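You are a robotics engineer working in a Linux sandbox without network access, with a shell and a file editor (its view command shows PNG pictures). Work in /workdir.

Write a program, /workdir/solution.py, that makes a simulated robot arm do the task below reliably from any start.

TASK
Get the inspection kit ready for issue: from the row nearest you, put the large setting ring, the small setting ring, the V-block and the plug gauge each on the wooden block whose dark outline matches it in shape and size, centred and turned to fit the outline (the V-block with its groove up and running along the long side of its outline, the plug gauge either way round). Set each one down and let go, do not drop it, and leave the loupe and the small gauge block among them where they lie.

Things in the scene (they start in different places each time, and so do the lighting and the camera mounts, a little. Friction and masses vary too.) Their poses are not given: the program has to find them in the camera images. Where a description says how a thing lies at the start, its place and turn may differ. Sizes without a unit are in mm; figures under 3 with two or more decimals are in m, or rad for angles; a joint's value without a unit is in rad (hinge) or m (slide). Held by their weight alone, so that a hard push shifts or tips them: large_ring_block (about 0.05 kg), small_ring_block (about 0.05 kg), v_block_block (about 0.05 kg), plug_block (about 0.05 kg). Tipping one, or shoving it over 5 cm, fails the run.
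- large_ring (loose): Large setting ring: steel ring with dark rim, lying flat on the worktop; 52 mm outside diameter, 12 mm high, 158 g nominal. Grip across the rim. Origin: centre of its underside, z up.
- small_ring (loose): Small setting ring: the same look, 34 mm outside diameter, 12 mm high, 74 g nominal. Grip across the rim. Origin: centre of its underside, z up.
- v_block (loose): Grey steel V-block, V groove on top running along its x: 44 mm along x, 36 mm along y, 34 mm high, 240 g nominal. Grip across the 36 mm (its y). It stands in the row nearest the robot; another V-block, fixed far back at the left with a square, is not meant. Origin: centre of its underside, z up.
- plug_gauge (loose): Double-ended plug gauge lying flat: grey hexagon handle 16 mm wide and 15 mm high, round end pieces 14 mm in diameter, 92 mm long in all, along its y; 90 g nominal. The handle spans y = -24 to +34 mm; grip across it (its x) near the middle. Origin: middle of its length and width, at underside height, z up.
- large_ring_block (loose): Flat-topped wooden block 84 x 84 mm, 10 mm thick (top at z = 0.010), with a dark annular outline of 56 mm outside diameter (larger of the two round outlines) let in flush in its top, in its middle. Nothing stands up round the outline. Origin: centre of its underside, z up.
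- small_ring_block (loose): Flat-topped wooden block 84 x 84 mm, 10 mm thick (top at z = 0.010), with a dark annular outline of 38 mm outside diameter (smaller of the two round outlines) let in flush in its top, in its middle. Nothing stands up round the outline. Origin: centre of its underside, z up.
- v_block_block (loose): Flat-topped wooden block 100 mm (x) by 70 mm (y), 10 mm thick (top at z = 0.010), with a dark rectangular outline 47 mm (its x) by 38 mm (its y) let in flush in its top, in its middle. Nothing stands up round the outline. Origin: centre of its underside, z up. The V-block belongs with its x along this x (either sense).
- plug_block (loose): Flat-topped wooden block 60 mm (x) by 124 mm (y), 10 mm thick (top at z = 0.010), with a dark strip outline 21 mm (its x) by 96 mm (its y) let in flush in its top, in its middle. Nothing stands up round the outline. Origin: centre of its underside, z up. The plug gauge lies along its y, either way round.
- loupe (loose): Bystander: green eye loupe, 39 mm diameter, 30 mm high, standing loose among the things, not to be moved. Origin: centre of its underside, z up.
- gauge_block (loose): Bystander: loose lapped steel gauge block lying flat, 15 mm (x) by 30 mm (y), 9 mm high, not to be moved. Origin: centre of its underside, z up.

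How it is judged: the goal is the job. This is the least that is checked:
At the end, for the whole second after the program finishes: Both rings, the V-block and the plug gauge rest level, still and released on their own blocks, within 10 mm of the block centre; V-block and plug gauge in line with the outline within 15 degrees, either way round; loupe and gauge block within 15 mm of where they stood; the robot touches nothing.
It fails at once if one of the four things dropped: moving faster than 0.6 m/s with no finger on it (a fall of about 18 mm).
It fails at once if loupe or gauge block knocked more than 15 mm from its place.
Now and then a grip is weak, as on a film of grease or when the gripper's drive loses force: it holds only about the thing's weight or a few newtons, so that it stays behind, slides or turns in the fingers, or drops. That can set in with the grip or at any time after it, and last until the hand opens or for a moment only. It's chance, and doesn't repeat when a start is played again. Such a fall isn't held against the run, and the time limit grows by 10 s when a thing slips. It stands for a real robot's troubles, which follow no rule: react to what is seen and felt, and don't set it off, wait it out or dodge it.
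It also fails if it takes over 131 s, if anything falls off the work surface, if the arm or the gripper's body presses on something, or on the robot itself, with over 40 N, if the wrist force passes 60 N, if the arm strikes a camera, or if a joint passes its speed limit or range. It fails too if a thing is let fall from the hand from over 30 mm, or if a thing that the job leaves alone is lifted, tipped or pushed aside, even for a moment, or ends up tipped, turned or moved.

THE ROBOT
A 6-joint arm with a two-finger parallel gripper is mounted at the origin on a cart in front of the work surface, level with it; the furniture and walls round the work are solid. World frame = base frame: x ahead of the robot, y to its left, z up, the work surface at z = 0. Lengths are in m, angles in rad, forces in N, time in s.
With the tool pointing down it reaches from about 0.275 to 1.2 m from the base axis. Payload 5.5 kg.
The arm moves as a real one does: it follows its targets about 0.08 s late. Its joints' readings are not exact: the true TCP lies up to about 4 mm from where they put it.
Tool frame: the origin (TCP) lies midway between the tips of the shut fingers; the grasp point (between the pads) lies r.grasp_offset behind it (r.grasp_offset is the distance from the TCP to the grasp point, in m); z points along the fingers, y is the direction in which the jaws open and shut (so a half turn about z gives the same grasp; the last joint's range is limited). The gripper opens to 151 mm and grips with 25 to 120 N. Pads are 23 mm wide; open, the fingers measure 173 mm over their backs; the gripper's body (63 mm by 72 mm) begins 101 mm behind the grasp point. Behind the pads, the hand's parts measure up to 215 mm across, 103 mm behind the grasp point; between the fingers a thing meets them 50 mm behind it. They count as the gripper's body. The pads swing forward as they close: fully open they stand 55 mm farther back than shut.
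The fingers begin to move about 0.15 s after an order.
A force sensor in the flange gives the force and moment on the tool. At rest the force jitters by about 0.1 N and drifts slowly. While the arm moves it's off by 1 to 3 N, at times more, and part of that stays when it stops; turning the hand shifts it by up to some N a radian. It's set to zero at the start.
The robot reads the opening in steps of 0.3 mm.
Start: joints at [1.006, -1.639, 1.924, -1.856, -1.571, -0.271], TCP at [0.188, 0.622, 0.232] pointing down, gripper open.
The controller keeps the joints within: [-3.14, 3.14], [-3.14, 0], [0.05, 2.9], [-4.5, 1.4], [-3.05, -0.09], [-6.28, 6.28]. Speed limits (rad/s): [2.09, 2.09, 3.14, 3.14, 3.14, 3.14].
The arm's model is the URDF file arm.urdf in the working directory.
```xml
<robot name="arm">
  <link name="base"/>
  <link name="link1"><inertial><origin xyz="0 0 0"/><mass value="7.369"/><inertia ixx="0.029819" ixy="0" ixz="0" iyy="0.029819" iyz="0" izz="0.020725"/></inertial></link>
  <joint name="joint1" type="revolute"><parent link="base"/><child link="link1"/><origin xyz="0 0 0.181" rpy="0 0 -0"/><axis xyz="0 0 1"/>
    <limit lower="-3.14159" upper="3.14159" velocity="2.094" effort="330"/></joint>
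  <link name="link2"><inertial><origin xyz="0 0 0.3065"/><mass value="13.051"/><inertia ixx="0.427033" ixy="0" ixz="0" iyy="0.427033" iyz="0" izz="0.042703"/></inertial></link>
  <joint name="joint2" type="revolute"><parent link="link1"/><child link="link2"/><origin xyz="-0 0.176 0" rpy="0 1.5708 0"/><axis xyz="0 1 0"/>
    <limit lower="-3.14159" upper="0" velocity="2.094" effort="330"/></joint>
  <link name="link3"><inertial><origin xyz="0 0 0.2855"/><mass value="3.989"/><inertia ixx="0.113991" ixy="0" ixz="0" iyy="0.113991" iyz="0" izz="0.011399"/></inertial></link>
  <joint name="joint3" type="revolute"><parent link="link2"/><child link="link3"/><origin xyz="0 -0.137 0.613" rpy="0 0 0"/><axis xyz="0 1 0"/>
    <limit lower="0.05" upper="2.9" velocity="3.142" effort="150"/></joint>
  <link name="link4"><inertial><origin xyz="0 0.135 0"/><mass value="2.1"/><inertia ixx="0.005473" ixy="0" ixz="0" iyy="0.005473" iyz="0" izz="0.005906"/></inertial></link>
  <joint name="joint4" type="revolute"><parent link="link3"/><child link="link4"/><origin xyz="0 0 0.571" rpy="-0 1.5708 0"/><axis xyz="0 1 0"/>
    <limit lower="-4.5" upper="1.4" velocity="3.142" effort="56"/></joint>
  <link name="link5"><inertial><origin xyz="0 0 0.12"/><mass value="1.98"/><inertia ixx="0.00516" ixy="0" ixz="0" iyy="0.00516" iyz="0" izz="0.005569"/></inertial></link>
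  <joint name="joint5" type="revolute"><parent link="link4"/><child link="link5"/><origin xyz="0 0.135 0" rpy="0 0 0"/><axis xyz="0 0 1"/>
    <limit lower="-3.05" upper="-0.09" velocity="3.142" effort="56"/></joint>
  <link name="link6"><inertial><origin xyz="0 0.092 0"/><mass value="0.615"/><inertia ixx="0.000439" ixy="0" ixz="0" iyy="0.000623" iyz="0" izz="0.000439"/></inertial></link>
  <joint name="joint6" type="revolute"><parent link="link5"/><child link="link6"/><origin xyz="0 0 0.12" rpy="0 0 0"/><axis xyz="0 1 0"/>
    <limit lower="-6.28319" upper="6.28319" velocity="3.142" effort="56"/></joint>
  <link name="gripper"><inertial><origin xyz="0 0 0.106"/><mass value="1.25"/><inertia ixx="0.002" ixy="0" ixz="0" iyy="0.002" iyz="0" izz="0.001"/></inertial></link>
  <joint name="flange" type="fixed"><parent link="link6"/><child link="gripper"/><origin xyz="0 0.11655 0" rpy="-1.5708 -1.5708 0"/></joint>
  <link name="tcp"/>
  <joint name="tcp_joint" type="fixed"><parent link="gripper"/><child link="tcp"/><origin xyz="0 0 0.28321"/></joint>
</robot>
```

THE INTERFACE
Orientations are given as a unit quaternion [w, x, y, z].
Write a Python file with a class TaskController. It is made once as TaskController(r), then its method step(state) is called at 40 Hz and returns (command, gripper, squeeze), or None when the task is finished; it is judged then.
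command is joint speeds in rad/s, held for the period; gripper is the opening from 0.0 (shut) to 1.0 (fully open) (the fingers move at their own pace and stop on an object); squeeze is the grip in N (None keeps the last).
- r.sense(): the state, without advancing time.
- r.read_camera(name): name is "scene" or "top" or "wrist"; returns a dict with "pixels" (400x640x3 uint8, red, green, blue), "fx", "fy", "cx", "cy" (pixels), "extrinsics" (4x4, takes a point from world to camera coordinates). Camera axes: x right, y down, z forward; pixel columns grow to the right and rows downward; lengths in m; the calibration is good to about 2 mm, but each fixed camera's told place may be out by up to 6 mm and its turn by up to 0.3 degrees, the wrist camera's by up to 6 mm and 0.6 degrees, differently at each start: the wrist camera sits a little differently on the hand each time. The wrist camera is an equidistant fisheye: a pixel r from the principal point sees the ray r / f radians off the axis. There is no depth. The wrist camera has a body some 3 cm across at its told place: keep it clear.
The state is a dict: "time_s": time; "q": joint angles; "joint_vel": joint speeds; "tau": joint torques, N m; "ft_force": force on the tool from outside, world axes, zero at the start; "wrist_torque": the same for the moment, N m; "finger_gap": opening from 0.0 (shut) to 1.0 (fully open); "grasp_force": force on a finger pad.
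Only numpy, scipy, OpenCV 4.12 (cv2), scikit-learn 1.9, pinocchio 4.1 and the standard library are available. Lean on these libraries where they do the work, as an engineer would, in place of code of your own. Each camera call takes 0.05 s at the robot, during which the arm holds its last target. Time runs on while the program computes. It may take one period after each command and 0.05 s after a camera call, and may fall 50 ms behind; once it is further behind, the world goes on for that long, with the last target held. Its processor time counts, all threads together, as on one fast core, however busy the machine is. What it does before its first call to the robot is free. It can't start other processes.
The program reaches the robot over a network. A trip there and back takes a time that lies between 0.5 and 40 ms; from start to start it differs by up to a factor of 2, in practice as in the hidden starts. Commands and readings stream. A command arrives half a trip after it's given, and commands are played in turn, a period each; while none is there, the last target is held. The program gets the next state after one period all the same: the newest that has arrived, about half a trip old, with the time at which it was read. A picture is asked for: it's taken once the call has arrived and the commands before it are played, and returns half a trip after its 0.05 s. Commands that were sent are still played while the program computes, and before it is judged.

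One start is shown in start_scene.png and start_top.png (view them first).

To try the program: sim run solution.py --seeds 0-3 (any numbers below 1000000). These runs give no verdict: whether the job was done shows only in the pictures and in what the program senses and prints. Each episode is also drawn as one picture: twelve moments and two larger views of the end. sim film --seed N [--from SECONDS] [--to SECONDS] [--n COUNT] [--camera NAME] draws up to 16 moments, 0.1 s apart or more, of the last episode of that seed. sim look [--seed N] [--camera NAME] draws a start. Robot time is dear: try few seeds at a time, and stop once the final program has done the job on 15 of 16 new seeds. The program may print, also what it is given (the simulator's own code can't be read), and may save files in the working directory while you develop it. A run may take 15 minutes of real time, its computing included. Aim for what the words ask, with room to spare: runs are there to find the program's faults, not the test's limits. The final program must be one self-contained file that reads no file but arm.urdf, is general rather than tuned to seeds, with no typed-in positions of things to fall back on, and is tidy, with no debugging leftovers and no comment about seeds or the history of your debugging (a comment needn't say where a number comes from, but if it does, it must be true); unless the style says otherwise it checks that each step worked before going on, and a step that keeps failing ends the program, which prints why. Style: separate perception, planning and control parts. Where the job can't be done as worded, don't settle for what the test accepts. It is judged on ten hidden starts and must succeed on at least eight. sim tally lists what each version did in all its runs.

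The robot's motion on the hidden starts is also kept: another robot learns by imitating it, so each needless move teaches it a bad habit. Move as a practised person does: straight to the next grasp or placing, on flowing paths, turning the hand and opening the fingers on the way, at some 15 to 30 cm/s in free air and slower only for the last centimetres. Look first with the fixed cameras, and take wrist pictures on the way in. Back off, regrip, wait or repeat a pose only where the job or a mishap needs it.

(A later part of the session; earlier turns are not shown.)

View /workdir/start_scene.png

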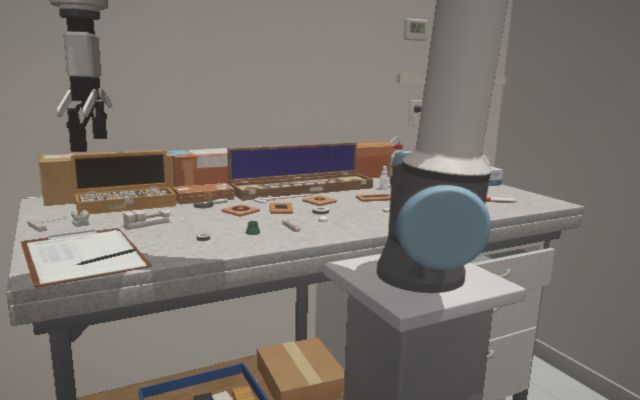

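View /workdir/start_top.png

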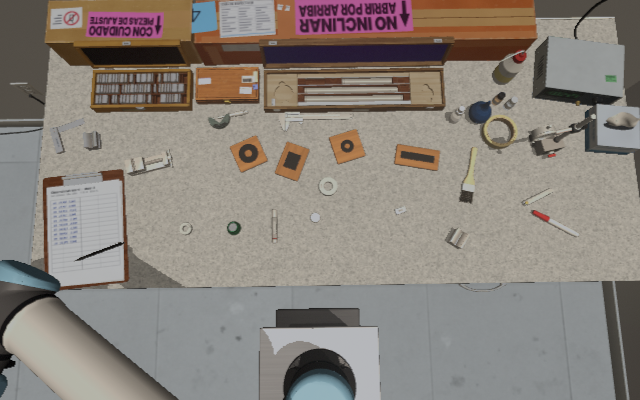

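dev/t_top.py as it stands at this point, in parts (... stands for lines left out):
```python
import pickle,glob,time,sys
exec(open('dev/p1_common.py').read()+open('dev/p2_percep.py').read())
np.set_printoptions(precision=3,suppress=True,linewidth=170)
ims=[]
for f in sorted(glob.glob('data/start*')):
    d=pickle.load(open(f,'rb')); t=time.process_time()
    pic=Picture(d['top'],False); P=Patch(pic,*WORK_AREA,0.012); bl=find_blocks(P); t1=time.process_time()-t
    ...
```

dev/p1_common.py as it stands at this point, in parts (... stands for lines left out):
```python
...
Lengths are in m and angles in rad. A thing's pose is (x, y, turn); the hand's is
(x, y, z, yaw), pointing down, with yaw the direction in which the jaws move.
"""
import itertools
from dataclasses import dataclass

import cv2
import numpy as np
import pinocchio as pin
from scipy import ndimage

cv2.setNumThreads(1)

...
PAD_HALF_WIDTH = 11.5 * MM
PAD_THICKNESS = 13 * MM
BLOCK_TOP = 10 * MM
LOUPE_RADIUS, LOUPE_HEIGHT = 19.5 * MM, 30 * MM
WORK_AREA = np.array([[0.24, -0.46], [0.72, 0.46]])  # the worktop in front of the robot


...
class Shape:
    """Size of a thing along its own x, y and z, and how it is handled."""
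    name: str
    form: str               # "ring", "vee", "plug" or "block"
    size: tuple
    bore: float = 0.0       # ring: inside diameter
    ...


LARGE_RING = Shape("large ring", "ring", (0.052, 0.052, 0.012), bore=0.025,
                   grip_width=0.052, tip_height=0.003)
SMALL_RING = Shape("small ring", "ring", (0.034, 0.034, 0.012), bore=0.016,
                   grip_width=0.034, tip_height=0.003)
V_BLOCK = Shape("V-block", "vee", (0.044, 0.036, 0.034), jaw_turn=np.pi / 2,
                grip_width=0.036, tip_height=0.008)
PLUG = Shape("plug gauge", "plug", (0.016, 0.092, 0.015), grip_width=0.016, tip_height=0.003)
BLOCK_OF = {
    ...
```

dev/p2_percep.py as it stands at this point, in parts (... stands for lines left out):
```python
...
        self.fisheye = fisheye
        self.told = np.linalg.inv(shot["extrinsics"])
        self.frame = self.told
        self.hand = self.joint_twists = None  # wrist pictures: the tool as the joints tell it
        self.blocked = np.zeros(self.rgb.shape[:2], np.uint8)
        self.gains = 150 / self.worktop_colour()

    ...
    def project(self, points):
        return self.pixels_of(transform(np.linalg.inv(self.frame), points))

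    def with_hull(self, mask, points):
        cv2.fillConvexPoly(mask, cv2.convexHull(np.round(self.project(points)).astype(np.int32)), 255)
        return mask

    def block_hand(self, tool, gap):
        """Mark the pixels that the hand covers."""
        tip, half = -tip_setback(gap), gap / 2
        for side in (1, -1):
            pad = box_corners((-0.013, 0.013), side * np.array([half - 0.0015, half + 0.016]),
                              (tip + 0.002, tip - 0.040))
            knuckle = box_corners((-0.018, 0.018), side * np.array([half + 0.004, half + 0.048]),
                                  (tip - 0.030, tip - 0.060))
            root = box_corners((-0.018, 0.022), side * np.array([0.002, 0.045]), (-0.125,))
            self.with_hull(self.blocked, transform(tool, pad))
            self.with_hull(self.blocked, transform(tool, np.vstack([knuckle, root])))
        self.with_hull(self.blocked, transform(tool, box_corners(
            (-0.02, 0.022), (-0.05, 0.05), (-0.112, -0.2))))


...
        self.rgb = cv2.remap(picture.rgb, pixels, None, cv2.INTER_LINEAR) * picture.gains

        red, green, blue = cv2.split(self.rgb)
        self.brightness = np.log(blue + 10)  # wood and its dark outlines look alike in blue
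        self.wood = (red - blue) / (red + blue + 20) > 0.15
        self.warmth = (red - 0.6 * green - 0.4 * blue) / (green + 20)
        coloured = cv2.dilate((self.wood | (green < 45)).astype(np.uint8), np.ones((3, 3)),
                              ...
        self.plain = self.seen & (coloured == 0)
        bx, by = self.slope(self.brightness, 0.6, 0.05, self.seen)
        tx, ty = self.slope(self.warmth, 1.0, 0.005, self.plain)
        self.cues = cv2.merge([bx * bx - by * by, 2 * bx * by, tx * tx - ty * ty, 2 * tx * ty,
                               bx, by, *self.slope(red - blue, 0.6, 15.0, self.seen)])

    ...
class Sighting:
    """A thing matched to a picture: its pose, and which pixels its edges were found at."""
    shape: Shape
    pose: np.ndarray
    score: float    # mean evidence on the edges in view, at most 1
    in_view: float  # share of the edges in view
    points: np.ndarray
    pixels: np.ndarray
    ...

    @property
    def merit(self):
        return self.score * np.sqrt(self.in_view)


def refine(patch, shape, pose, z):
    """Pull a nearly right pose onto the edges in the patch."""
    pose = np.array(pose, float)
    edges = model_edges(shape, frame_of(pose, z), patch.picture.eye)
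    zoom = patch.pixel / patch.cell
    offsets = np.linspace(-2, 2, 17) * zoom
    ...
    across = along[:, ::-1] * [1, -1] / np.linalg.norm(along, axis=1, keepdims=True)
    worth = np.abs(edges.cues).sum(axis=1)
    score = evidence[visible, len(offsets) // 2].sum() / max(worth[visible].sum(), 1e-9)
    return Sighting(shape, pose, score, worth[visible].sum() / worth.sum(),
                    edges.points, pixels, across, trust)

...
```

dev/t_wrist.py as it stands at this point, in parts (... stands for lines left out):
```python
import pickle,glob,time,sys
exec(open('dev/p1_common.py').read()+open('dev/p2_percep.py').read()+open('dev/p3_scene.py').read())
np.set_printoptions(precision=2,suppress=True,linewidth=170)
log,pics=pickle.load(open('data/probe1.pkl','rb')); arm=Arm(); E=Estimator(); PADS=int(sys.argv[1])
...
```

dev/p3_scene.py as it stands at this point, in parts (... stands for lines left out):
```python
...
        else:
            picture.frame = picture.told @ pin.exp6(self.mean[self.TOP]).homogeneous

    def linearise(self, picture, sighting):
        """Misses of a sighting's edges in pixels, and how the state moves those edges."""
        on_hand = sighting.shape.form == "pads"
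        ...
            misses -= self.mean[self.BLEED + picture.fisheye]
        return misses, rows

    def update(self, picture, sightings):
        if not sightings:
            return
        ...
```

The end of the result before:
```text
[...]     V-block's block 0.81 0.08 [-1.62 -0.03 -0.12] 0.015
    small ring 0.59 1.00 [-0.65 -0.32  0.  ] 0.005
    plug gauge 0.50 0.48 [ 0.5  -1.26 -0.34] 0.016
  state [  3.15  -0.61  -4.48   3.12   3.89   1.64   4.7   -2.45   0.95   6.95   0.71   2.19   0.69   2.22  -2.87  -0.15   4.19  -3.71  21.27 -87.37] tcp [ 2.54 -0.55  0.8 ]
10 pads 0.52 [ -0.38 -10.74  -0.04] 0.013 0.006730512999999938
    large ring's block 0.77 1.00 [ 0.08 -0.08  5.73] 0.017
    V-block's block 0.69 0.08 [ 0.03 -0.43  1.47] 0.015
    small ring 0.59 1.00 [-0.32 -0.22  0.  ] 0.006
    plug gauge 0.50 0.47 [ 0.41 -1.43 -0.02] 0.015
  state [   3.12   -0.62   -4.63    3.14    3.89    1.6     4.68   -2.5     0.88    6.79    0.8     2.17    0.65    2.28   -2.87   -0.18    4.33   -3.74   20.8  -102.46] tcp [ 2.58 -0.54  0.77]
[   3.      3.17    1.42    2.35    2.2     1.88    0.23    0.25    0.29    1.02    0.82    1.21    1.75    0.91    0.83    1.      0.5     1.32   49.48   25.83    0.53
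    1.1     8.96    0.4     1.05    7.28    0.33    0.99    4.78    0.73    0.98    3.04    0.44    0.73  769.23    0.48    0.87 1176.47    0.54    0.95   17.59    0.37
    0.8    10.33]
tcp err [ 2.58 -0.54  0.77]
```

```bash
cd /workdir; python3 - <<'E'
s=open('dev/p1_common.py').read()
s=s.replace("LOUPE_RADIUS, LOUPE_HEIGHT = 19.5 * MM, 30 * MM\n","CLUTTER_HEIGHT = 30 * MM  # whatever else lies about is taken to be as tall as the loupe\nINNER_REACH = 0.28\n")
s=s.replace("[[0.24, -0.46], [0.72, 0.46]]","[[0.24, -0.50], [0.74, 0.50]]")
s=s.replace("tip_height=0.003)","tip_height=0.004)").replace("tip_height=0.008","tip_height=0.014").replace('grip_width=0.016, tip_height=0.004','grip_width=0.016, tip_height=0.0035')
s=s.replace('"plug" or "block"','"plug", "block" or "pads"').replace("import itertools\n","import itertools\nfrom collections import Counter, deque\n").replace("from scipy import ndimage\n","from scipy.spatial import cKDTree\n")
open('dev/p1_common.py','w').write(s)

s=open('dev/p2_percep.py').read()
s=s.replace("        self.brightness = np.log(blue + 10)  # wood and its dark outlines look alike in blue\n","        # Wood and its dark outlines both sink to the floor of this measure, so steel stands out on them.\n        self.brightness = np.log(np.maximum(blue - 0.5 * np.maximum(red - blue - 15, 0), 60) + 10)\n")
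s=s.replace("        self.cues = cv2.merge(","        tx, ty = np.where(self.plain, tx, bx), np.where(self.plain, ty, by)\n        self.cues = cv2.merge(")
s=s.replace("        self.hand = self.joint_twists = None  # wrist pictures: the tool as the joints tell it\n","        self.told_tool = self.tool = self.jacobian = None  # set for wrist pictures\n")
s=s.replace("def block_hand(self, tool, gap):","def block_hand(self, gap):").replace("transform(tool,","transform(self.tool,").replace("(-0.125,)","(-0.14,)").replace("(-0.112, -0.2)","(-0.13, -0.2)")
s=s.replace("(tip + 0.002, tip - 0.040)","(tip + 0.002, tip - 0.038)")
s=s.replace('''    def with_hull''','''    def shows(self, point):
        u, v = np.round(self.project(point)).astype(int)
        return 0 <= v < self.rgb.shape[0] and 0 <= u < self.rgb.shape[1] and not self.blocked[v, u]

    def with_hull''')
s=s.replace('''    pose: np.ndarray
    score''','''    pose: np.ndarray
    base: float     # height of the underside
    score''').replace("Sighting(shape, pose, score","Sighting(shape, pose, z, score")
s=s.replace('''np.sqrt(self.in_view)
''','''np.sqrt(self.in_view)

    @property
    def convincing(self):
        least = {"block": 0.68, "pads": 0.8, "ring": 0.36, "vee": 0.3, "plug": 0.27}[self.shape.form]
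        return self.score > least and self.in_view > 0.4
''')
s+='''def find_item(patch, shape, allowed, base_at):
    """The best sighting of an item in a wide patch, or None."""
    reach, swing = {"ring": (6 * MM, 0), "vee": (14 * MM, 0.35), "plug": (8 * MM, 0.1)}[shape.form]
    sightings = [match(patch.picture, shape, pose, base_at(shape, pose), reach, swing)
                 for pose in likely_poses(patch, shape, allowed)]
    return max((s for s in sightings if s.convincing and allowed(s.pose[None, :2])[0]),
               key=lambda s: s.merit, default=None)


def find_clutter(patch):
    """World points where something other than bare worktop, lit or shaded, is seen."""
    def deviation(image):
        coarse = np.float32(cv2.resize(image, None, fx=0.1, fy=0.1, interpolation=cv2.INTER_AREA))
        ground = cv2.resize(cv2.medianBlur(cv2.medianBlur(coarse, 5), 5), image.shape[::-1])
        return cv2.GaussianBlur(image, (0, 0), 2.5 * MM / patch.cell) - ground

    odd = (deviation(patch.brightness) > 0.1) | (np.abs(deviation(patch.warmth)) > 0.04)
    odd = cv2.morphologyEx(odd.astype(np.uint8), cv2.MORPH_OPEN, np.ones((4, 4)))
    return patch.world(2.0 * np.argwhere(odd[::2, ::2]))


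'''
open('dev/p2_percep.py','w').write(s)

s=open('dev/p3_scene.py').read()
a=s.index("    def linearise"); b=s.index("    def update")
s=s[:a]+'''    def linearise(self, picture, shape, points, normals):
        """Pixels of a thing's points, and how the state moves them along the given normals."""
        on_hand = shape.form == "pads"
        if on_hand:
            behind = [0, 0, tip_setback(shape.grip_width)]
            points = transform(picture.tool, points[:, [1, 0, 2]] * [1, 1, -1] - behind)
        else:
            points = transform(self.frame(shape), points)
        to_camera = np.linalg.inv(picture.frame)
        local = transform(to_camera, points)
        pixels = picture.pixels_of(local)
        slopes = (picture.pixels_of(local[:, None] + 1e-5 * np.eye(3)) - pixels[:, None]) / 1e-5
        pull = np.einsum("nij,nj->ni", slopes, normals)
        by_camera = -np.c_[pull, np.cross(local, pull)]
        rows = np.zeros((len(points), len(self.mean)))
        rows[:, self.WRIST if picture.fisheye else self.TOP] = by_camera
        if not on_hand:
            if picture.fisheye:
                rows[:, self.JOINTS] = by_camera @ pin.SE3(to_camera @ picture.tool).action @ picture.jacobian
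            pull, arm = pull @ to_camera[:3, :2], points[:, :2] - self.pose(shape)[:2]
            turning = (arm[:, 0] * pull[:, 1] - arm[:, 1] * pull[:, 0]) * (shape.form != "ring")
            rows[:, self.slot[shape]] = np.c_[pull, turning]
        if shape.form == "block":
            rows[:, self.BLEED + picture.fisheye] = 1
            pixels += normals * self.mean[self.BLEED + picture.fisheye]
        return pixels, rows

    def doubt(self, picture, shape):
        """Standard deviation of the place at which a picture should show a thing."""
        _, rows = self.linearise(picture, shape, np.zeros((2, 3)), np.eye(2))
        pixel = np.linalg.norm(picture.eye - self.frame(shape)[:3, 3]) / picture.focal[0]
        return pixel * np.sqrt(np.trace(rows @ self.cov @ rows.T))

    def update(self, picture, sightings):
        if not sightings:
            return
        # The errors along one thing's edges hang together, so each sighting has a fixed total weight.
        total = {"block": 100.0, "pads": 30.0, "ring": 20.0, "vee": 4.0, "plug": 10.0}
        weights = np.concatenate([total[s.shape.form] * s.in_view * s.weights / s.weights.sum() for s in sightings])
        found, normals = np.vstack([s.pixels for s in sightings]), np.vstack([s.normals for s in sightings])
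        prior, certainty = self.mean.copy(), np.linalg.inv(self.cov)
        for _ in range(2):
            parts = [self.linearise(picture, s.shape, s.points, s.normals) for s in sightings]
            pixels, rows = map(np.vstack, zip(*parts))
            misses = np.einsum("ni,ni->n", found - pixels, normals)
            cov = np.linalg.inv(certainty + rows.T * weights @ rows)
            self.mean += cov @ (rows.T @ (weights * misses) + certainty @ (prior - self.mean))
            self.correct(picture)
        self.cov = (cov + cov.T) / 2


def distance_to(shape, pose, places):
    """How far places (x, y) lie outside a thing's footprint; negative inside."""
    if shape.form == "ring":
        return np.linalg.norm(places - pose[:2], axis=-1) - shape.radius
    beyond = np.abs((places - pose[:2]) @ frame_of(pose)[:2, :2]) - np.divide(shape.size[:2], 2)
    return np.linalg.norm(np.maximum(beyond, 0), axis=-1) + np.minimum(beyond.max(axis=-1), 0)


def footprint(shape, pose):
    """Points (x, y) that cover a thing's footprint."""
    x, y = np.meshgrid(*(np.linspace(-s / 2, s / 2, int(s / (4 * MM)) + 2) for s in shape.size[:2]))
    places = transform(frame_of(pose), np.c_[x.ravel(), y.ravel(), 0 * x.ravel()])[:, :2]
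    return places[distance_to(shape, pose, places) < 1 * MM]


class Scene:
    """What is where. Methods that are generators pause between pieces of work, to keep pace."""

    def __init__(self, arm):
        self.arm, self.estimate = arm, Estimator()
        self.mount = self.overview = self.clutter = None

    def survey(self, top_shot, wrist_shot, q):
        """Find everything in the top picture. The arm stands still at q."""
        self.mount = np.linalg.inv(wrist_shot["extrinsics"] @ self.arm.forward(q))
        self.overview = Picture(top_shot, fisheye=False)
        patch = Patch(self.overview, *WORK_AREA, 12 * MM)
        found = find_blocks(patch)
        for shape in BLOCKS:
            if shape not in found or not found[shape].convincing:
                raise Failure(f"the {shape.name} is not to be seen")
        back_row = np.mean([s.pose[0] for s in found.values()])

        def in_front_row(places):
            free = np.all([distance_to(s.shape, s.pose, places) > 8 * MM for s in found.values()], axis=0)
            return free & (places[:, 0] > INNER_REACH) & (places[:, 0] < back_row - 0.02)

        for shape in (LARGE_RING, SMALL_RING, PLUG, V_BLOCK):  # the most distinctive first
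            sighting = find_item(patch, shape, in_front_row, lambda *_: 0.0)
            if sighting is None:
                raise Failure(f"the {shape.name} is not to be seen")
            found[shape] = sighting
        clutter = find_clutter(patch)
        for shape, sighting in found.items():
            self.estimate.restart(shape, sighting.pose)
            clutter = clutter[distance_to(shape, sighting.pose, clutter[:, :2]) > 5 * MM + 0.25 * shape.height]
        self.clutter = transform(np.linalg.inv(self.overview.frame), clutter)
        self.estimate.update(self.overview, list(found.values()))

    def picture(self, shot, q, gap, fingers_free):
        """Prepare a wrist picture. Fingertips that are still and empty fix the camera on the hand."""
        picture = Picture(shot, fisheye=True)
        picture.told_tool = picture.told @ np.linalg.inv(self.mount)
        picture.jacobian = self.arm.jacobian(q)
        self.estimate.correct(picture)
        if fingers_free:
            x, y, z, yaw = hand_pose(picture.tool)
            pads = Shape("fingertips", "pads", (gap + 2 * PAD_THICKNESS, 0.04, 0), grip_width=gap)
            sighting = match(picture, pads, np.array([x, y, yaw]), z + tip_setback(gap), 12 * MM, 0)
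            self.estimate.update(picture, [sighting] * sighting.convincing)
        picture.block_hand(gap)
        return picture

    def track(self, picture, shape, covered=()):
        """Look for a thing where it is expected and update the estimate. Returns whether it was seen."""
        estimate, is_block = self.estimate, shape.form == "block"
        reach = np.clip(3 * estimate.doubt(picture, shape), (4 if is_block else 8) * MM, 25 * MM)
        swing = min(0.35, 3 * np.sqrt(estimate.cov[estimate.slot[shape], estimate.slot[shape]][2, 2]))
        sighting = match(picture, shape, estimate.pose(shape), estimate.base[shape], reach, swing, covered)
        estimate.update(picture, [sighting] * sighting.convincing)
        return sighting.convincing

    def track_blocks(self, picture, held=None):
        """Generator: track the nearest blocks in view. held is (item, frame) of an item in the hand."""
        frames = {item: self.estimate.frame(item) for item in ITEMS} | dict([held] if held else [])
        covered = [transform(frame, hull_points(item, 3 * MM)) for item, frame in frames.items()]
        places = {block: self.estimate.frame(block)[:3, 3] for block in BLOCKS}
        ranges = {block: np.linalg.norm(place[:2] - picture.eye[:2]) for block, place in places.items()}
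        in_view = [block for block in BLOCKS if ranges[block] < 1.3 * picture.eye[2] and picture.shows(places[block])]
        for block in sorted(in_view, key=ranges.get)[:3]:
            yield
            self.track(picture, block, covered)

    def search(self, picture, item, centre, half_width):
        """Look for a lost item about a place. Returns whether it was found."""
        def free(places):
            return np.all([distance_to(other, self.estimate.pose(other), places) > 4 * MM
                           for other in ITEMS if other is not item], axis=0)

        self.estimate.correct(picture)
        low, high = np.clip([centre - half_width, centre + half_width], *WORK_AREA)
        sighting = find_item(Patch(picture, low, high, item.height + BLOCK_TOP / 2), item, free, self.base_at)
        if sighting:
            self.estimate.restart(item, sighting.pose, self.base_at(item, sighting.pose), 3 * MM)
            self.track(picture, item)
        return sighting is not None

    def unsettle(self, place):
        """Something fell here: things close by may have been shifted. Returns them."""
        near = [shape for shape in BLOCKS + ITEMS if distance_to(shape, self.estimate.pose(shape), place) < 0.05]
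        for shape in near:
            self.estimate.restart(shape, self.estimate.pose(shape), self.estimate.base[shape], 4 * MM)
        return near

    def base_at(self, item, pose):
        """Height of an item's underside: on a block, leaning on one, or on the worktop."""
        poses = [(block, self.estimate.pose(block)) for block in BLOCKS]
        if any(distance_to(*block, pose[:2]) < 0 for block in poses):
            return BLOCK_TOP
        leaning = any(distance_to(*block, footprint(item, pose)).min() < -3 * MM for block in poses)
        return BLOCK_TOP / 2 if leaning else 0.0

    def obstacles(self, without=None):
        """Points (x, y, top) of everything that stands on the worktop."""
        self.estimate.correct(self.overview)
        parts = [(transform(self.overview.frame, self.clutter)[:, :2], CLUTTER_HEIGHT)]
        parts += [(footprint(shape, self.estimate.pose(shape)), self.estimate.base[shape] + shape.height)
                  for shape in BLOCKS + ITEMS if shape is not without]
        return np.vstack([np.c_[places, np.full(len(places), top)] for places, top in parts])

    def misfit(self, item):
        """Distance and angle by which an item is off its outline."""
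        off = self.estimate.pose(item) - self.estimate.pose(BLOCK_OF[item])
        return np.linalg.norm(off[:2]), 0.0 if item.form == "ring" else abs(wrap(off[2], np.pi))

    def true_hand(self, q):
        """The hand's pose when the joints read q."""
        return hand_pose(self.estimate.true_tool(self.arm.forward(q), self.arm.jacobian(q)))

    def told_hand(self, hand, q):
        """The pose to order so that the hand comes to this one; q is any nearby configuration."""
        error = self.true_hand(self.arm.inverse(hand_frame(hand), q)) - hand
        return hand - np.r_[error[:3], wrap(error[3])]


'''
open('dev/p3_scene.py','w').write(s)
E
cat > dev/p4_plan.py <<'E'
# ======================================================================================
# Planning
# ======================================================================================

TRAVEL_SPEED, LIFT_SPEED, LANDING_SPEED, TOUCH_SPEED = 0.27, 0.18, 0.06, 0.006
TURN_SPEED = 1.4
YAW_RANGE = np.radians([-200, 70])  # keeps the wrist camera off the side that faces the arm
CLEARANCE = 12 * MM                 # between what travels and what it passes over
JAW_MARGIN = 10 * MM                # between an open pad and the item


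@dataclass
class Grasp:
    yaw: float
    opening: float
    tip_z: float


def next_item(estimate, place, items):
    """The item to begin with for the shortest way through all of them."""
    def empty_travel(order):
        starts = [place] + [estimate.pose(BLOCK_OF[item])[:2] for item in order]
        return sum(np.linalg.norm(estimate.pose(item)[:2] - start) for item, start in zip(order, starts))

    return min(itertools.permutations(items), key=empty_travel)[0]


def jaw_yaws(item, turn, yaw):
    """Yaws at which the jaws fit an item at this turn; a ring fits any, from the present yaw on."""
    if item.form == "ring":
        yaws = yaw + np.radians(np.arange(-90, 91, 10))
    else:
        yaws = yaw + wrap(turn + item.jaw_turn - yaw, np.pi) + np.pi * np.array([-1, 0, 1])
    return yaws[(yaws >= YAW_RANGE[0]) & (yaws <= YAW_RANGE[1])]


def pad_room(obstacles, place, yaw, opening, tip_z):
    """Free distance round the pads as they close at a place."""
    tall = obstacles[(obstacles[:, 2] > tip_z - 1.5 * MM) & (np.abs(obstacles[:, :2] - place) < 0.09).all(axis=1)]
    jaws = Shape("jaws", "pads", (opening + 2 * PAD_THICKNESS, 2 * PAD_HALF_WIDTH, 0))
    return distance_to(jaws, np.r_[place, yaw], tall[:, :2]).min(initial=1.0)


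def crowding(room):
    """Cost of a tight fit, in radians of turning that it is worth to avoid."""
    return max(0.0, 12 * MM - room) / (8 * MM) + (10.0 if room < 2 * MM else 0.0)


def plan_grasp(scene, item, yaw):
    """The grasp with the least turning, there and on to the block, that leaves the pads room."""
    pose, base = scene.estimate.pose(item), scene.estimate.base[item]
    obstacles = scene.obstacles(without=item)
    obstacles = obstacles[np.linalg.norm(obstacles[:, :2] - pose[:2], axis=1) < 0.09]
    block_turn = scene.estimate.pose(BLOCK_OF[item])[2]
    tip_z = base + item.tip_height
    styles = [(JAW_MARGIN, tip_z, 0.0), (JAW_MARGIN / 2, tip_z, 1.0)]
    if tip_z < BLOCK_TOP + 2 * MM < base + item.height - 2.5 * MM:
        styles.append((JAW_MARGIN, BLOCK_TOP + 2 * MM, 4.0))
    options = []
    for grasp_yaw in jaw_yaws(item, pose[2], yaw):
        turning = abs(grasp_yaw - yaw) + np.abs(jaw_yaws(item, block_turn, grasp_yaw) - grasp_yaw).min()
        for margin, z, cost in styles:
            grasp = Grasp(grasp_yaw, item.grip_width + 2 * margin, z)
            room = pad_room(obstacles, pose[:2], grasp_yaw, grasp.opening, z)
            options.append((turning + cost + crowding(room), grasp))
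    return min(options, key=lambda option: option[0])[1]


def plan_release_yaw(scene, item, yaw):
    pose, obstacles = scene.estimate.pose(BLOCK_OF[item]), scene.obstacles(without=item)
    obstacles = obstacles[np.linalg.norm(obstacles[:, :2] - pose[:2], axis=1) < 0.09]
    opening, tip_z = item.grip_width + 2 * JAW_MARGIN, BLOCK_TOP + item.tip_height
    return min(jaw_yaws(item, pose[2], yaw), key=lambda option: abs(option - yaw) + crowding(
        pad_room(obstacles, pose[:2], option, opening, tip_z)))


def stroke(change, seconds, ramp):
    """Steps per period of a smooth move: as long as seconds at full speed, plus one ramp."""
    profile = np.convolve(np.ones(max(1, round(seconds / PERIOD))), np.hanning(round(ramp / PERIOD) + 2)[1:-1])
    return np.outer(profile / profile.sum(), change)


def vertical(dz, speed, ramp=0.3):
    return stroke((0, 0, dz, 0), abs(dz) / speed, ramp)


def overlay(*timed):
    """The sum of strokes, each given as (first period, steps)."""
    total = np.zeros((max(first + len(steps) for first, steps in timed), 4))
    for first, steps in timed:
        total[first:first + len(steps)] += steps
    return total


def descent(depth):
    """Down briskly, then slowly for the last two centimetres."""
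    if depth < 25 * MM:
        return vertical(-depth, LANDING_SPEED)
    brisk = vertical(20 * MM - depth, LIFT_SPEED)
    return overlay((0, brisk), (len(brisk) - 12, vertical(-20 * MM, LANDING_SPEED)))


def plan_transfer(start, goal, obstacles, radius, below, arrival_z):
    """Rise, travel and descent, overlapped as far as the obstacles allow.

    What moves is a disc of this radius, below the TCP. The hand keeps above arrival_z until it
    is over the goal. Returns the steps and the period in which the level travel ends.
    """
    change = (goal - start) * [1, 1, 0, 1]
    seconds = max(np.linalg.norm(change[:2]) / TRAVEL_SPEED, abs(change[3]) / TURN_SPEED)
    across = stroke(change, seconds, 0.45)
    track = start + np.cumsum(across, axis=0)
    nearby = cKDTree(obstacles[:, :2]).query_ball_point(track[:, :2], radius + 8 * MM)
    need = np.array([obstacles[near, 2].max(initial=-CLEARANCE / 2) for near in nearby]) + CLEARANCE + below
    need[len(need) // 2:] = np.maximum(need[len(need) // 2:], arrival_z)
    for end in (start, goal):
        need[np.linalg.norm((track - end) * [1, 1, 0, radius], axis=1) < 1.5 * MM] = -np.inf
    top = max(need.max() + 4 * MM, goal[2], arrival_z + 15 * MM if need.max() > 0 else -np.inf)
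    periods = np.arange(len(need))
    if start[2] < top:
        climb = vertical(top - start[2], LIFT_SPEED)
        delay = max(0, (np.searchsorted(start[2] + np.cumsum(climb[:, 2]), need) - periods).max())
        earliest = len(climb) - 3
    else:
        climb = stroke((0, 0, top - start[2], 0), max(seconds, (start[2] - top) / LIFT_SPEED), 0.45)
        delay, earliest = 0, len(climb) - 18
    drop = descent(top - goal[2])
    above = np.searchsorted(-top - np.cumsum(drop[:, 2]), -need)  # periods of descent spent above each need
    first = max(earliest, (delay + periods - above).max() + 1)
    return overlay((0, climb), (delay, across), (first, drop)), delay + len(across)


E
cat > dev/p5_ctrl.py <<'E'
# ======================================================================================
# Control
# ======================================================================================

SQUEEZE = 30.0
JOINT_SPEED_LIMIT = 0.85 * np.array([2.09, 2.09, 3.14, 3.14, 3.14, 3.14])
TOUCH_FORCE, BUMP_FORCE = 4.0, 14.0
SEATED = (4 * MM, np.radians(5))  # how far off its outline an item may be left
MAX_TRIES = 5


class Mishap(Exception):
    """A step did not work; the item has to be found and taken again."""


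class Motion:
    """The hand's ordered pose and the steps still to come, turned into joint speeds."""

    def __init__(self, arm, q):
        self.arm, self.q = arm, np.array(q)
        self.pose = hand_pose(arm.forward(self.q))
        self.steps, self.last_step, self.period = np.zeros((0, 4)), np.zeros(4), 0

    @property
    def goal(self):
        return self.pose + self.steps.sum(axis=0)

    def add(self, steps, first=0):
        self.steps = overlay((0, self.steps), (max(first, 0), steps))

    def brake(self):
        self.steps = np.outer(np.hanning(15)[8:], self.last_step)

    def yield_to(self, q):
        """Drop the rest of the path and go back to where the joints read q."""
        back = hand_pose(self.arm.forward(q)) - self.pose
        self.steps = np.r_[back[:3], wrap(back[3])][None]

    def command(self):
        self.last_step, self.steps = self.steps[:1].sum(axis=0), self.steps[1:]
        self.pose = self.pose + self.last_step
        speeds = (self.arm.inverse(hand_frame(self.pose), self.q) - self.q) / PERIOD
        speeds /= max(1.0, np.abs(speeds / JOINT_SPEED_LIMIT).max())
        self.q = self.q + speeds * PERIOD
        self.period += 1
        return speeds


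class TaskController:
    """The job is a generator that is resumed once a period; reflexes interrupt it with a Mishap."""

    def __init__(self, r):
        self.robot, self.arm = r, Arm()
        self.scene = Scene(self.arm)
        self.estimate = self.scene.estimate
        self.state = r.sense()
        self.motion = Motion(self.arm, self.state["q"])
        self.home = self.motion.pose
        self.opening = MAX_GAP
        self.history = deque([self.state], maxlen=14)
        self.held_gap = None  # the opening at which an item is held
        self.feeling = False  # True while contact is expected
        self.to_do = list(ITEMS)
        self.job = self.do_job()

    def step(self, state):
        self.state = state
        self.history.append(state)
        try:
            mishap = self.reflex()
            self.job.throw(mishap) if mishap else next(self.job)
            return self.motion.command(), self.opening / MAX_GAP, SQUEEZE
        except StopIteration:
            return None
        except (Failure, Mishap) as reason:
            print(f"Stopped: {reason}.")
            return None

    # ---- senses

    @property
    def gap(self):
        return self.state["finger_gap"] * MAX_GAP

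    def fingers_still(self):
        return np.ptp([s["finger_gap"] for s in list(self.history)[-3:]]) * MAX_GAP < 0.4 * MM

    def push(self):
        """The latest change of the outside force; the sensor's slow errors drop out."""
        return self.state["ft_force"] - np.median([s["ft_force"] for s in self.history], axis=0)

    def reflex(self):
        if self.held_gap is not None and self.gap < self.held_gap - 4 * MM:
            self.held_gap = None
            self.motion.brake()
            return Mishap("it slipped out of the fingers")
        if not self.feeling and np.linalg.norm(self.push()) > BUMP_FORCE:
            self.feeling = True
            self.motion.yield_to(self.history[-min(3, len(self.history))]["q"])
            return Mishap("the hand bumped into something")
        return None

    def look(self):
        fingers_free = self.held_gap is None and self.fingers_still() and abs(self.gap - self.opening) < MM
        return self.scene.picture(self.robot.read_camera("wrist"), self.state["q"], self.gap, fingers_free)

    # ---- moves

    def until(self, condition, seconds):
        """Returns whether the condition came true in time."""
        for _ in range(round(seconds / PERIOD)):
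            if condition():
                return True
            yield
        return condition()

    def until_period(self, period):
        while self.motion.period < period:
            yield

    def finish(self, but=0):
        while len(self.motion.steps) > but:
            yield

    def settle(self):
        yield from self.finish()
        yield from self.until(lambda: np.abs(self.state["q"] - self.motion.q).max() < 0.002, 0.5)

    def transfer(self, goal, arrival_z, held=None, below=0.0):
        """Set off for a pose of the hand. Returns the period in which it will be over it."""
        radius = np.hypot(max(self.gap, self.opening) / 2 + PAD_THICKNESS, PAD_HALF_WIDTH)
        steps, over = plan_transfer(self.motion.goal, self.scene.told_hand(goal, self.motion.q),
                                    self.scene.obstacles(without=held), max(radius, held.radius if held else 0),
                                    below, arrival_z)
        first = max(0, len(self.motion.steps) - 2)
        self.motion.add(steps, first)
        return self.motion.period + first + over

    def steer(self, goal):
        """Bend the path to a slightly different goal. Returns False if it differs too much for that."""
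        change = self.scene.told_hand(goal, self.motion.q) - self.motion.goal
        small = np.linalg.norm(change[:2]) < 6 * MM and abs(change[2]) < 3 * MM and abs(change[3]) < 0.15
        if small:
            self.motion.add(stroke(change, 0, 0.3))
        return small

    def touch_down(self, depth):
        """Creep down at the end of the path until the held item meets its support."""
        self.feeling = True
        self.motion.add(vertical(-depth, TOUCH_SPEED * (1 if depth < 10 * MM else 2), 0.1), len(self.motion.steps) - 6)
        while len(self.motion.steps):
            creeping = np.abs(self.motion.last_step[:3]).max() < 3 * TOUCH_SPEED * PERIOD
            if self.push()[2] > (TOUCH_FORCE if creeping else 2 * TOUCH_FORCE):
                self.motion.yield_to(self.state["q"])
                break
            yield

    def let_go(self):
        gap, self.held_gap = self.gap, None
        self.opening = gap + 1.6 * JAW_MARGIN
        if not (yield from self.until(lambda: self.gap > gap + JAW_MARGIN, 2.0)):
            raise Failure("the fingers do not open")

    # ---- the job

    def do_job(self):
        self.scene.survey(self.robot.read_camera("top"), self.robot.read_camera("wrist"), self.state["q"])
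        tries, checking = Counter(), None
        while self.to_do:
            item = checking or next_item(self.estimate, self.motion.goal[:2], self.to_do)
            tries[item] += 1
            if tries[item] > MAX_TRIES:
                yield from self.withdraw()
                raise Failure(f"the {item.name} is not in place after {MAX_TRIES} tries")
            try:
                yield from self.pick(item)
                yield from self.place(item)
                checking = None
            except Mishap as mishap:
                print(f"{self.state['time_s']:.1f} s, {item.name}: {mishap}.")
                yield from self.recover(item)
                checking = item if item in self.to_do else None
        yield from self.withdraw()
        print("The kit is ready.")

    def withdraw(self):
        self.motion.add(vertical(max(0.0, 0.10 - self.motion.goal[2]), LIFT_SPEED, 0.4))
        yield from self.finish()

    def pick(self, item):
        grasp = plan_grasp(self.scene, item, self.motion.goal[3])

        def goal():
            x, y, turn = self.estimate.pose(item)
            yaw = grasp.yaw + (0 if item.form == "ring" else wrap(turn + item.jaw_turn - grasp.yaw, np.pi))
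            return np.array([x, y, grasp.tip_z - tip_setback(item.grip_width), yaw])

        arrival_z = self.estimate.base[item] + max(item.height + 20 * MM, 50 * MM)
        from_afar = self.motion.pose[2] > 0.2
        over = self.transfer(goal(), arrival_z)
        leaving_z = BLOCK_TOP + V_BLOCK.height
        yield from self.until(lambda: self.motion.pose[2] > leaving_z, 1.0)
        self.opening, self.feeling = grasp.opening, False
        if from_afar:  # the cameras' errors are not known yet
            yield from self.until_period(over - 24)
            yield from self.scene.track_blocks(self.look())
            self.motion.add(stroke(self.scene.told_hand(goal(), self.motion.q) - self.motion.goal, 0, 0.45))
        yield from self.until_period(over - 11)
        picture = self.look()
        if not self.scene.track(picture, item):
            self.motion.brake()
            raise Mishap("it is not where it was expected")
        yield from self.scene.track_blocks(picture)
        if not self.steer(goal()):
            self.motion.brake()
            self.transfer(goal(), self.estimate.base[item] + item.height + CLEARANCE)
        yield from self.finish(but=3)
        yield from self.grip(item)

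    def grip(self, item):
        """Close on the item; a grip that is felt to be weak is taken once more."""
        def firm():
            return self.state["grasp_force"] > 0.6 * SQUEEZE and self.fingers_still()

        for last_go in (False, True):
            self.opening = item.grip_width - 10 * MM
            is_firm = yield from self.until(firm, 1.0)
            if abs(self.gap - item.grip_width) > 3.5 * MM:
                raise Mishap(f"the fingers closed to {self.gap / MM:.0f} mm")
            if is_firm or last_go:
                break
            print(f"{self.state['time_s']:.1f} s, {item.name}: the grip is weak.")
            yield from self.let_go()
        self.held_gap = self.gap

    def place(self, item):
        block, grasp_q = BLOCK_OF[item], self.state["q"]
        was_level = self.estimate.base[item] in (0.0, BLOCK_TOP)
        release_yaw = plan_release_yaw(self.scene, item, self.motion.goal[3])
        hand = self.scene.true_hand(grasp_q)
        in_hand_turn = np.pi / 2 * np.round(wrap(self.estimate.pose(item)[2] - hand[3]) / (np.pi / 2))
        # How far above its block the item is when the slow part starts, and its offset towards the camera.
        hover, offset = (2.5 if was_level else 10) * MM, 0.0

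        def below():
            return self.scene.true_hand(grasp_q)[2] - self.estimate.base[item]

        def goal():
            x, y, turn = self.estimate.pose(block)
            yaw = release_yaw + (0 if item.form == "ring" else wrap(turn + item.jaw_turn - release_yaw, np.pi))
            return np.r_[(x, y) - offset * heading(yaw + np.pi / 2), BLOCK_TOP + below() + hover, yaw]

        def held_pose(hand):
            return np.r_[hand[:2] + offset * heading(hand[3] + np.pi / 2), hand[3] + in_hand_turn]

        over = self.transfer(goal(), 0.0, item, below() + hover)
        yield from self.until_period(over - 14)
        picture = self.look()
        hand = hand_pose(picture.tool)
        seen = match(picture, item, held_pose(hand), hand[2] - below(), 10 * MM, 0)
        shift = (seen.pose[:2] - hand[:2]) @ heading(hand[3] + np.pi / 2)
        if not seen.convincing:
            if self.state["grasp_force"] < 0.3:
                self.held_gap = None
                self.motion.brake()
                raise Mishap("it is no longer in the hand")
            hover = 20 * MM
        elif shift > 2 * MM:  # to the slanted camera, sliding down looks like coming closer
            hover += min(shift / 0.35, item.height - item.tip_height)
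        else:
            offset = shift
        if hover < 3 * MM:
            yield from self.scene.track_blocks(picture, (item, frame_of(seen.pose, seen.base)))
        if not self.steer(goal()):
            self.motion.brake()
            self.transfer(goal(), 0.0, item, below() + hover)
        yield from self.finish(but=10)
        yield from self.touch_down(hover + 2.5 * MM)
        pose = held_pose(self.scene.true_hand(self.state["q"]))
        yield from self.let_go()
        self.estimate.restart(item, pose, BLOCK_TOP, 3 * MM)
        if not (self.scene.track(self.look(), item) and self.check_off(item)):
            raise Mishap("it is not seen to sit on its outline")

    def check_off(self, item):
        """Keep the list of work in step with where the item was last seen. Returns whether it is done."""
        distance, angle = self.scene.misfit(item)
        seated = distance < SEATED[0] and angle < SEATED[1]
        if seated and item in self.to_do:
            self.to_do.remove(item)
            print(f"{self.state['time_s']:.1f} s, {item.name}: in place, "
                  f"seen {distance / MM:.1f} mm and {np.degrees(angle):.1f} degrees off.")
        elif not seated and item not in self.to_do:
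            self.to_do.append(item)
        return seated

    def recover(self, item):
        """Free the hand and find the item again, from ever farther off."""
        place = self.scene.true_hand(self.history[0]["q"])[:2]
        if self.held_gap is not None:
            self.held_gap = None
            yield from self.touch_down(self.motion.goal[2] + tip_setback(self.gap))
            yield from self.let_go()
        elif self.state["grasp_force"] > 0.3:
            yield from self.let_go()
        neighbours = [shape for shape in self.scene.unsettle(place) if shape in ITEMS and shape is not item]
        yaw = self.motion.goal[3]
        turned = yaw + (np.pi / 2 if yaw < YAW_RANGE.mean() else -np.pi / 2)
        for height, back, view_yaw in ((0.09, 0.025, yaw), (0.16, 0.08, yaw), (0.16, 0.08, turned)):
            stand = place - back * heading(view_yaw + np.pi / 2)
            stand *= max(1.0, (INNER_REACH + 0.03) / np.linalg.norm(stand))
            self.transfer(np.r_[stand, height, view_yaw], 0.0)
            yield from self.until(lambda: self.motion.pose[2] > BLOCK_TOP + V_BLOCK.height, 1.0)
            self.opening, self.feeling = item.grip_width + 2 * JAW_MARGIN, False
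            yield from self.finish(but=2)
            picture = self.look()
            if self.scene.search(picture, item, place, 1.4 * height):
                break
        else:
            self.transfer(self.home, 0.0)
            yield from self.settle()
            picture = Picture(self.robot.read_camera("top"), fisheye=False)
            if not self.scene.search(picture, item, place, 1.0):
                raise Failure(f"the {item.name} is lost, or has tipped over")
        yield from self.scene.track_blocks(picture)
        self.check_off(item)
        for other in neighbours:
            if self.scene.track(picture, other):
                self.check_off(other)
E
cat > dev/hook.py <<'E'

import pickle, time
_TC = TaskController; _match = match; _M=[]
def match(picture, shape, pose, z, reach, swing, covered=()):
    s=_match(picture,shape,pose,z,reach,swing,covered)
    if picture.fisheye: _M.append((id(picture.rgb),shape.name,s.score,s.in_view,s.convincing,s.pose-pose,reach,picture.project(transform(frame_of(s.pose,z),s.points))))
    return s
class TaskController(_TC):
    def __init__(s,r):
        super().__init__(r); s.log=[]; s.pics=[]
    def look(s):
        p=super().look(); s.pics.append((id(p.rgb),s.state['time_s'],p.rgb,p.blocked,p.frame.copy(),p.focal,p.centre)); return p
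    def step(s,st):
        t=time.process_time()
        try: o=super().step(st)
        except Exception:
            import traceback; traceback.print_exc(); o=None
        s.log.append(dict(st,pose=s.motion.pose.copy(),cpu=time.process_time()-t,opening=s.opening,hand=hand_pose(s.arm.forward(st['q'])),held=s.held_gap))
        if o is None:
            k=int(s.scene.overview.rgb.sum()); print('log',k)
            pickle.dump((s.log,s.pics,_M,s.scene.overview.rgb,s.scene.overview.project(s.scene.obstacles())),open(f'data/run_{k}.pkl','wb'))
        return o
E
cat > dev/build.sh <<'E'
cd /workdir; cat dev/p1_common.py dev/p2_percep.py dev/p3_scene.py dev/p4_plan.py dev/p5_ctrl.py > solution.py; cat solution.py dev/hook.py > dev/dbg.py
E
sh dev/build.sh
cat > dev/t_survey.py <<'E'
import pickle,glob,time,sys
sys.path.insert(0,'.'); from solution import *
ims=[]
for f in sorted(glob.glob('data/start*')):
    d=pickle.load(open(f,'rb')); t=time.process_time(); sc=Scene(Arm()); sc.survey(d['top'],d['wrist'],d['state']['q']); t1=time.process_time()-t
    im=cv2.resize(sc.overview.rgb[...,::-1],None,fx=2,fy=2,interpolation=cv2.INTER_CUBIC)
    t=time.process_time();o=sc.obstacles(); g=[plan_grasp(sc,i,-.3) for i in ITEMS[:1]]; t2=time.process_time()-t
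    g=[plan_grasp(sc,i,-.3) for i in ITEMS]
    t=time.process_time(); plan_transfer(np.array([.4,.3,0,0]),np.array([.6,-.3,0,0]),o,.05,0,0); t3=time.process_time()-t
    print(f'{t1:.2f} {t2:.3f} {t3:.3f}',len(o),[(round(np.degrees(x.yaw)),round(x.opening*1e3),round(x.tip_z*1e3)) for x in g])
    for u,z in zip(sc.overview.project(o*[1,1,0]+[0,0,.012]),o[:,2]): im[int(u[1]*2+1),int(u[0]*2+1)]=(0,0,255) if z==.03 else (255,0,0)
    ims.append(im[220:600,250:1010])
cv2.imwrite('m.png',np.vstack([np.hstack(ims[i:i+2]) for i in range(7,17,2)]))
E
python3 dev/t_survey.py
```

View /workdir/m.png

```text
1.51 0.017 0.029 4582 [(-17, 72, 4), (-17, 54, 4), (-57, 56, 14), (-35, 36, 4)]
0.63 0.017 0.015 5191 [(-17, 72, 4), (-17, 54, 4), (-138, 56, 14), (3, 36, 4)]
0.48 0.016 0.012 4374 [(-17, 72, 4), (-17, 54, 4), (-123, 56, 14), (16, 36, 4)]
0.51 0.016 0.015 4300 [(-17, 72, 4), (-17, 54, 4), (-83, 56, 14), (17, 36, 4)]
0.54 0.029 0.016 4348 [(-17, 72, 4), (-17, 54, 4), (-122, 56, 14), (20, 36, 4)]
0.58 0.018 0.007 4687 [(-17, 72, 4), (-17, 54, 4), (-123, 56, 14), (-85, 36, 4)]
0.62 0.018 0.017 4372 [(-17, 72, 4), (-17, 54, 4), (-74, 56, 14), (25, 36, 4)]
0.52 0.030 0.016 4593 [(-17, 72, 4), (13, 54, 4), (-91, 56, 14), (5, 36, 4)]
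0.66 0.018 0.016 4335 [(-17, 72, 4), (-17, 54, 4), (-123, 56, 14), (-19, 36, 4)]
0.56 0.018 0.016 4286 [(-17, 72, 4), (-17, 54, 4), (-120, 56, 14), (3, 36, 4)]
0.52 0.032 0.017 4140 [(-27, 72, 4), (-17, 54, 4), (-81, 56, 14), (-96, 36, 4)]
1.35 0.018 0.017 4676 [(-17, 72, 4), (-17, 54, 4), (-127, 56, 14), (14, 36, 4)]
1.40 0.031 0.017 4435 [(-17, 72, 4), (-17, 54, 4), (-52, 56, 14), (9, 36, 4)]
0.45 0.016 0.015 4476 [(-17, 72, 4), (-17, 54, 4), (-88, 56, 14), (44, 36, 4)]
0.79 0.018 0.016 4155 [(-37, 72, 4), (-17, 54, 4), (-104, 56, 14), (20, 36, 4)]
0.65 0.017 0.012 4400 [(-17, 72, 4), (-17, 54, 4), (-70, 56, 14), (-16, 36, 4)]
1.15 0.031 0.016 4486 [(-17, 72, 4), (-17, 54, 4), (-143, 56, 14), (33, 36, 4)]
```

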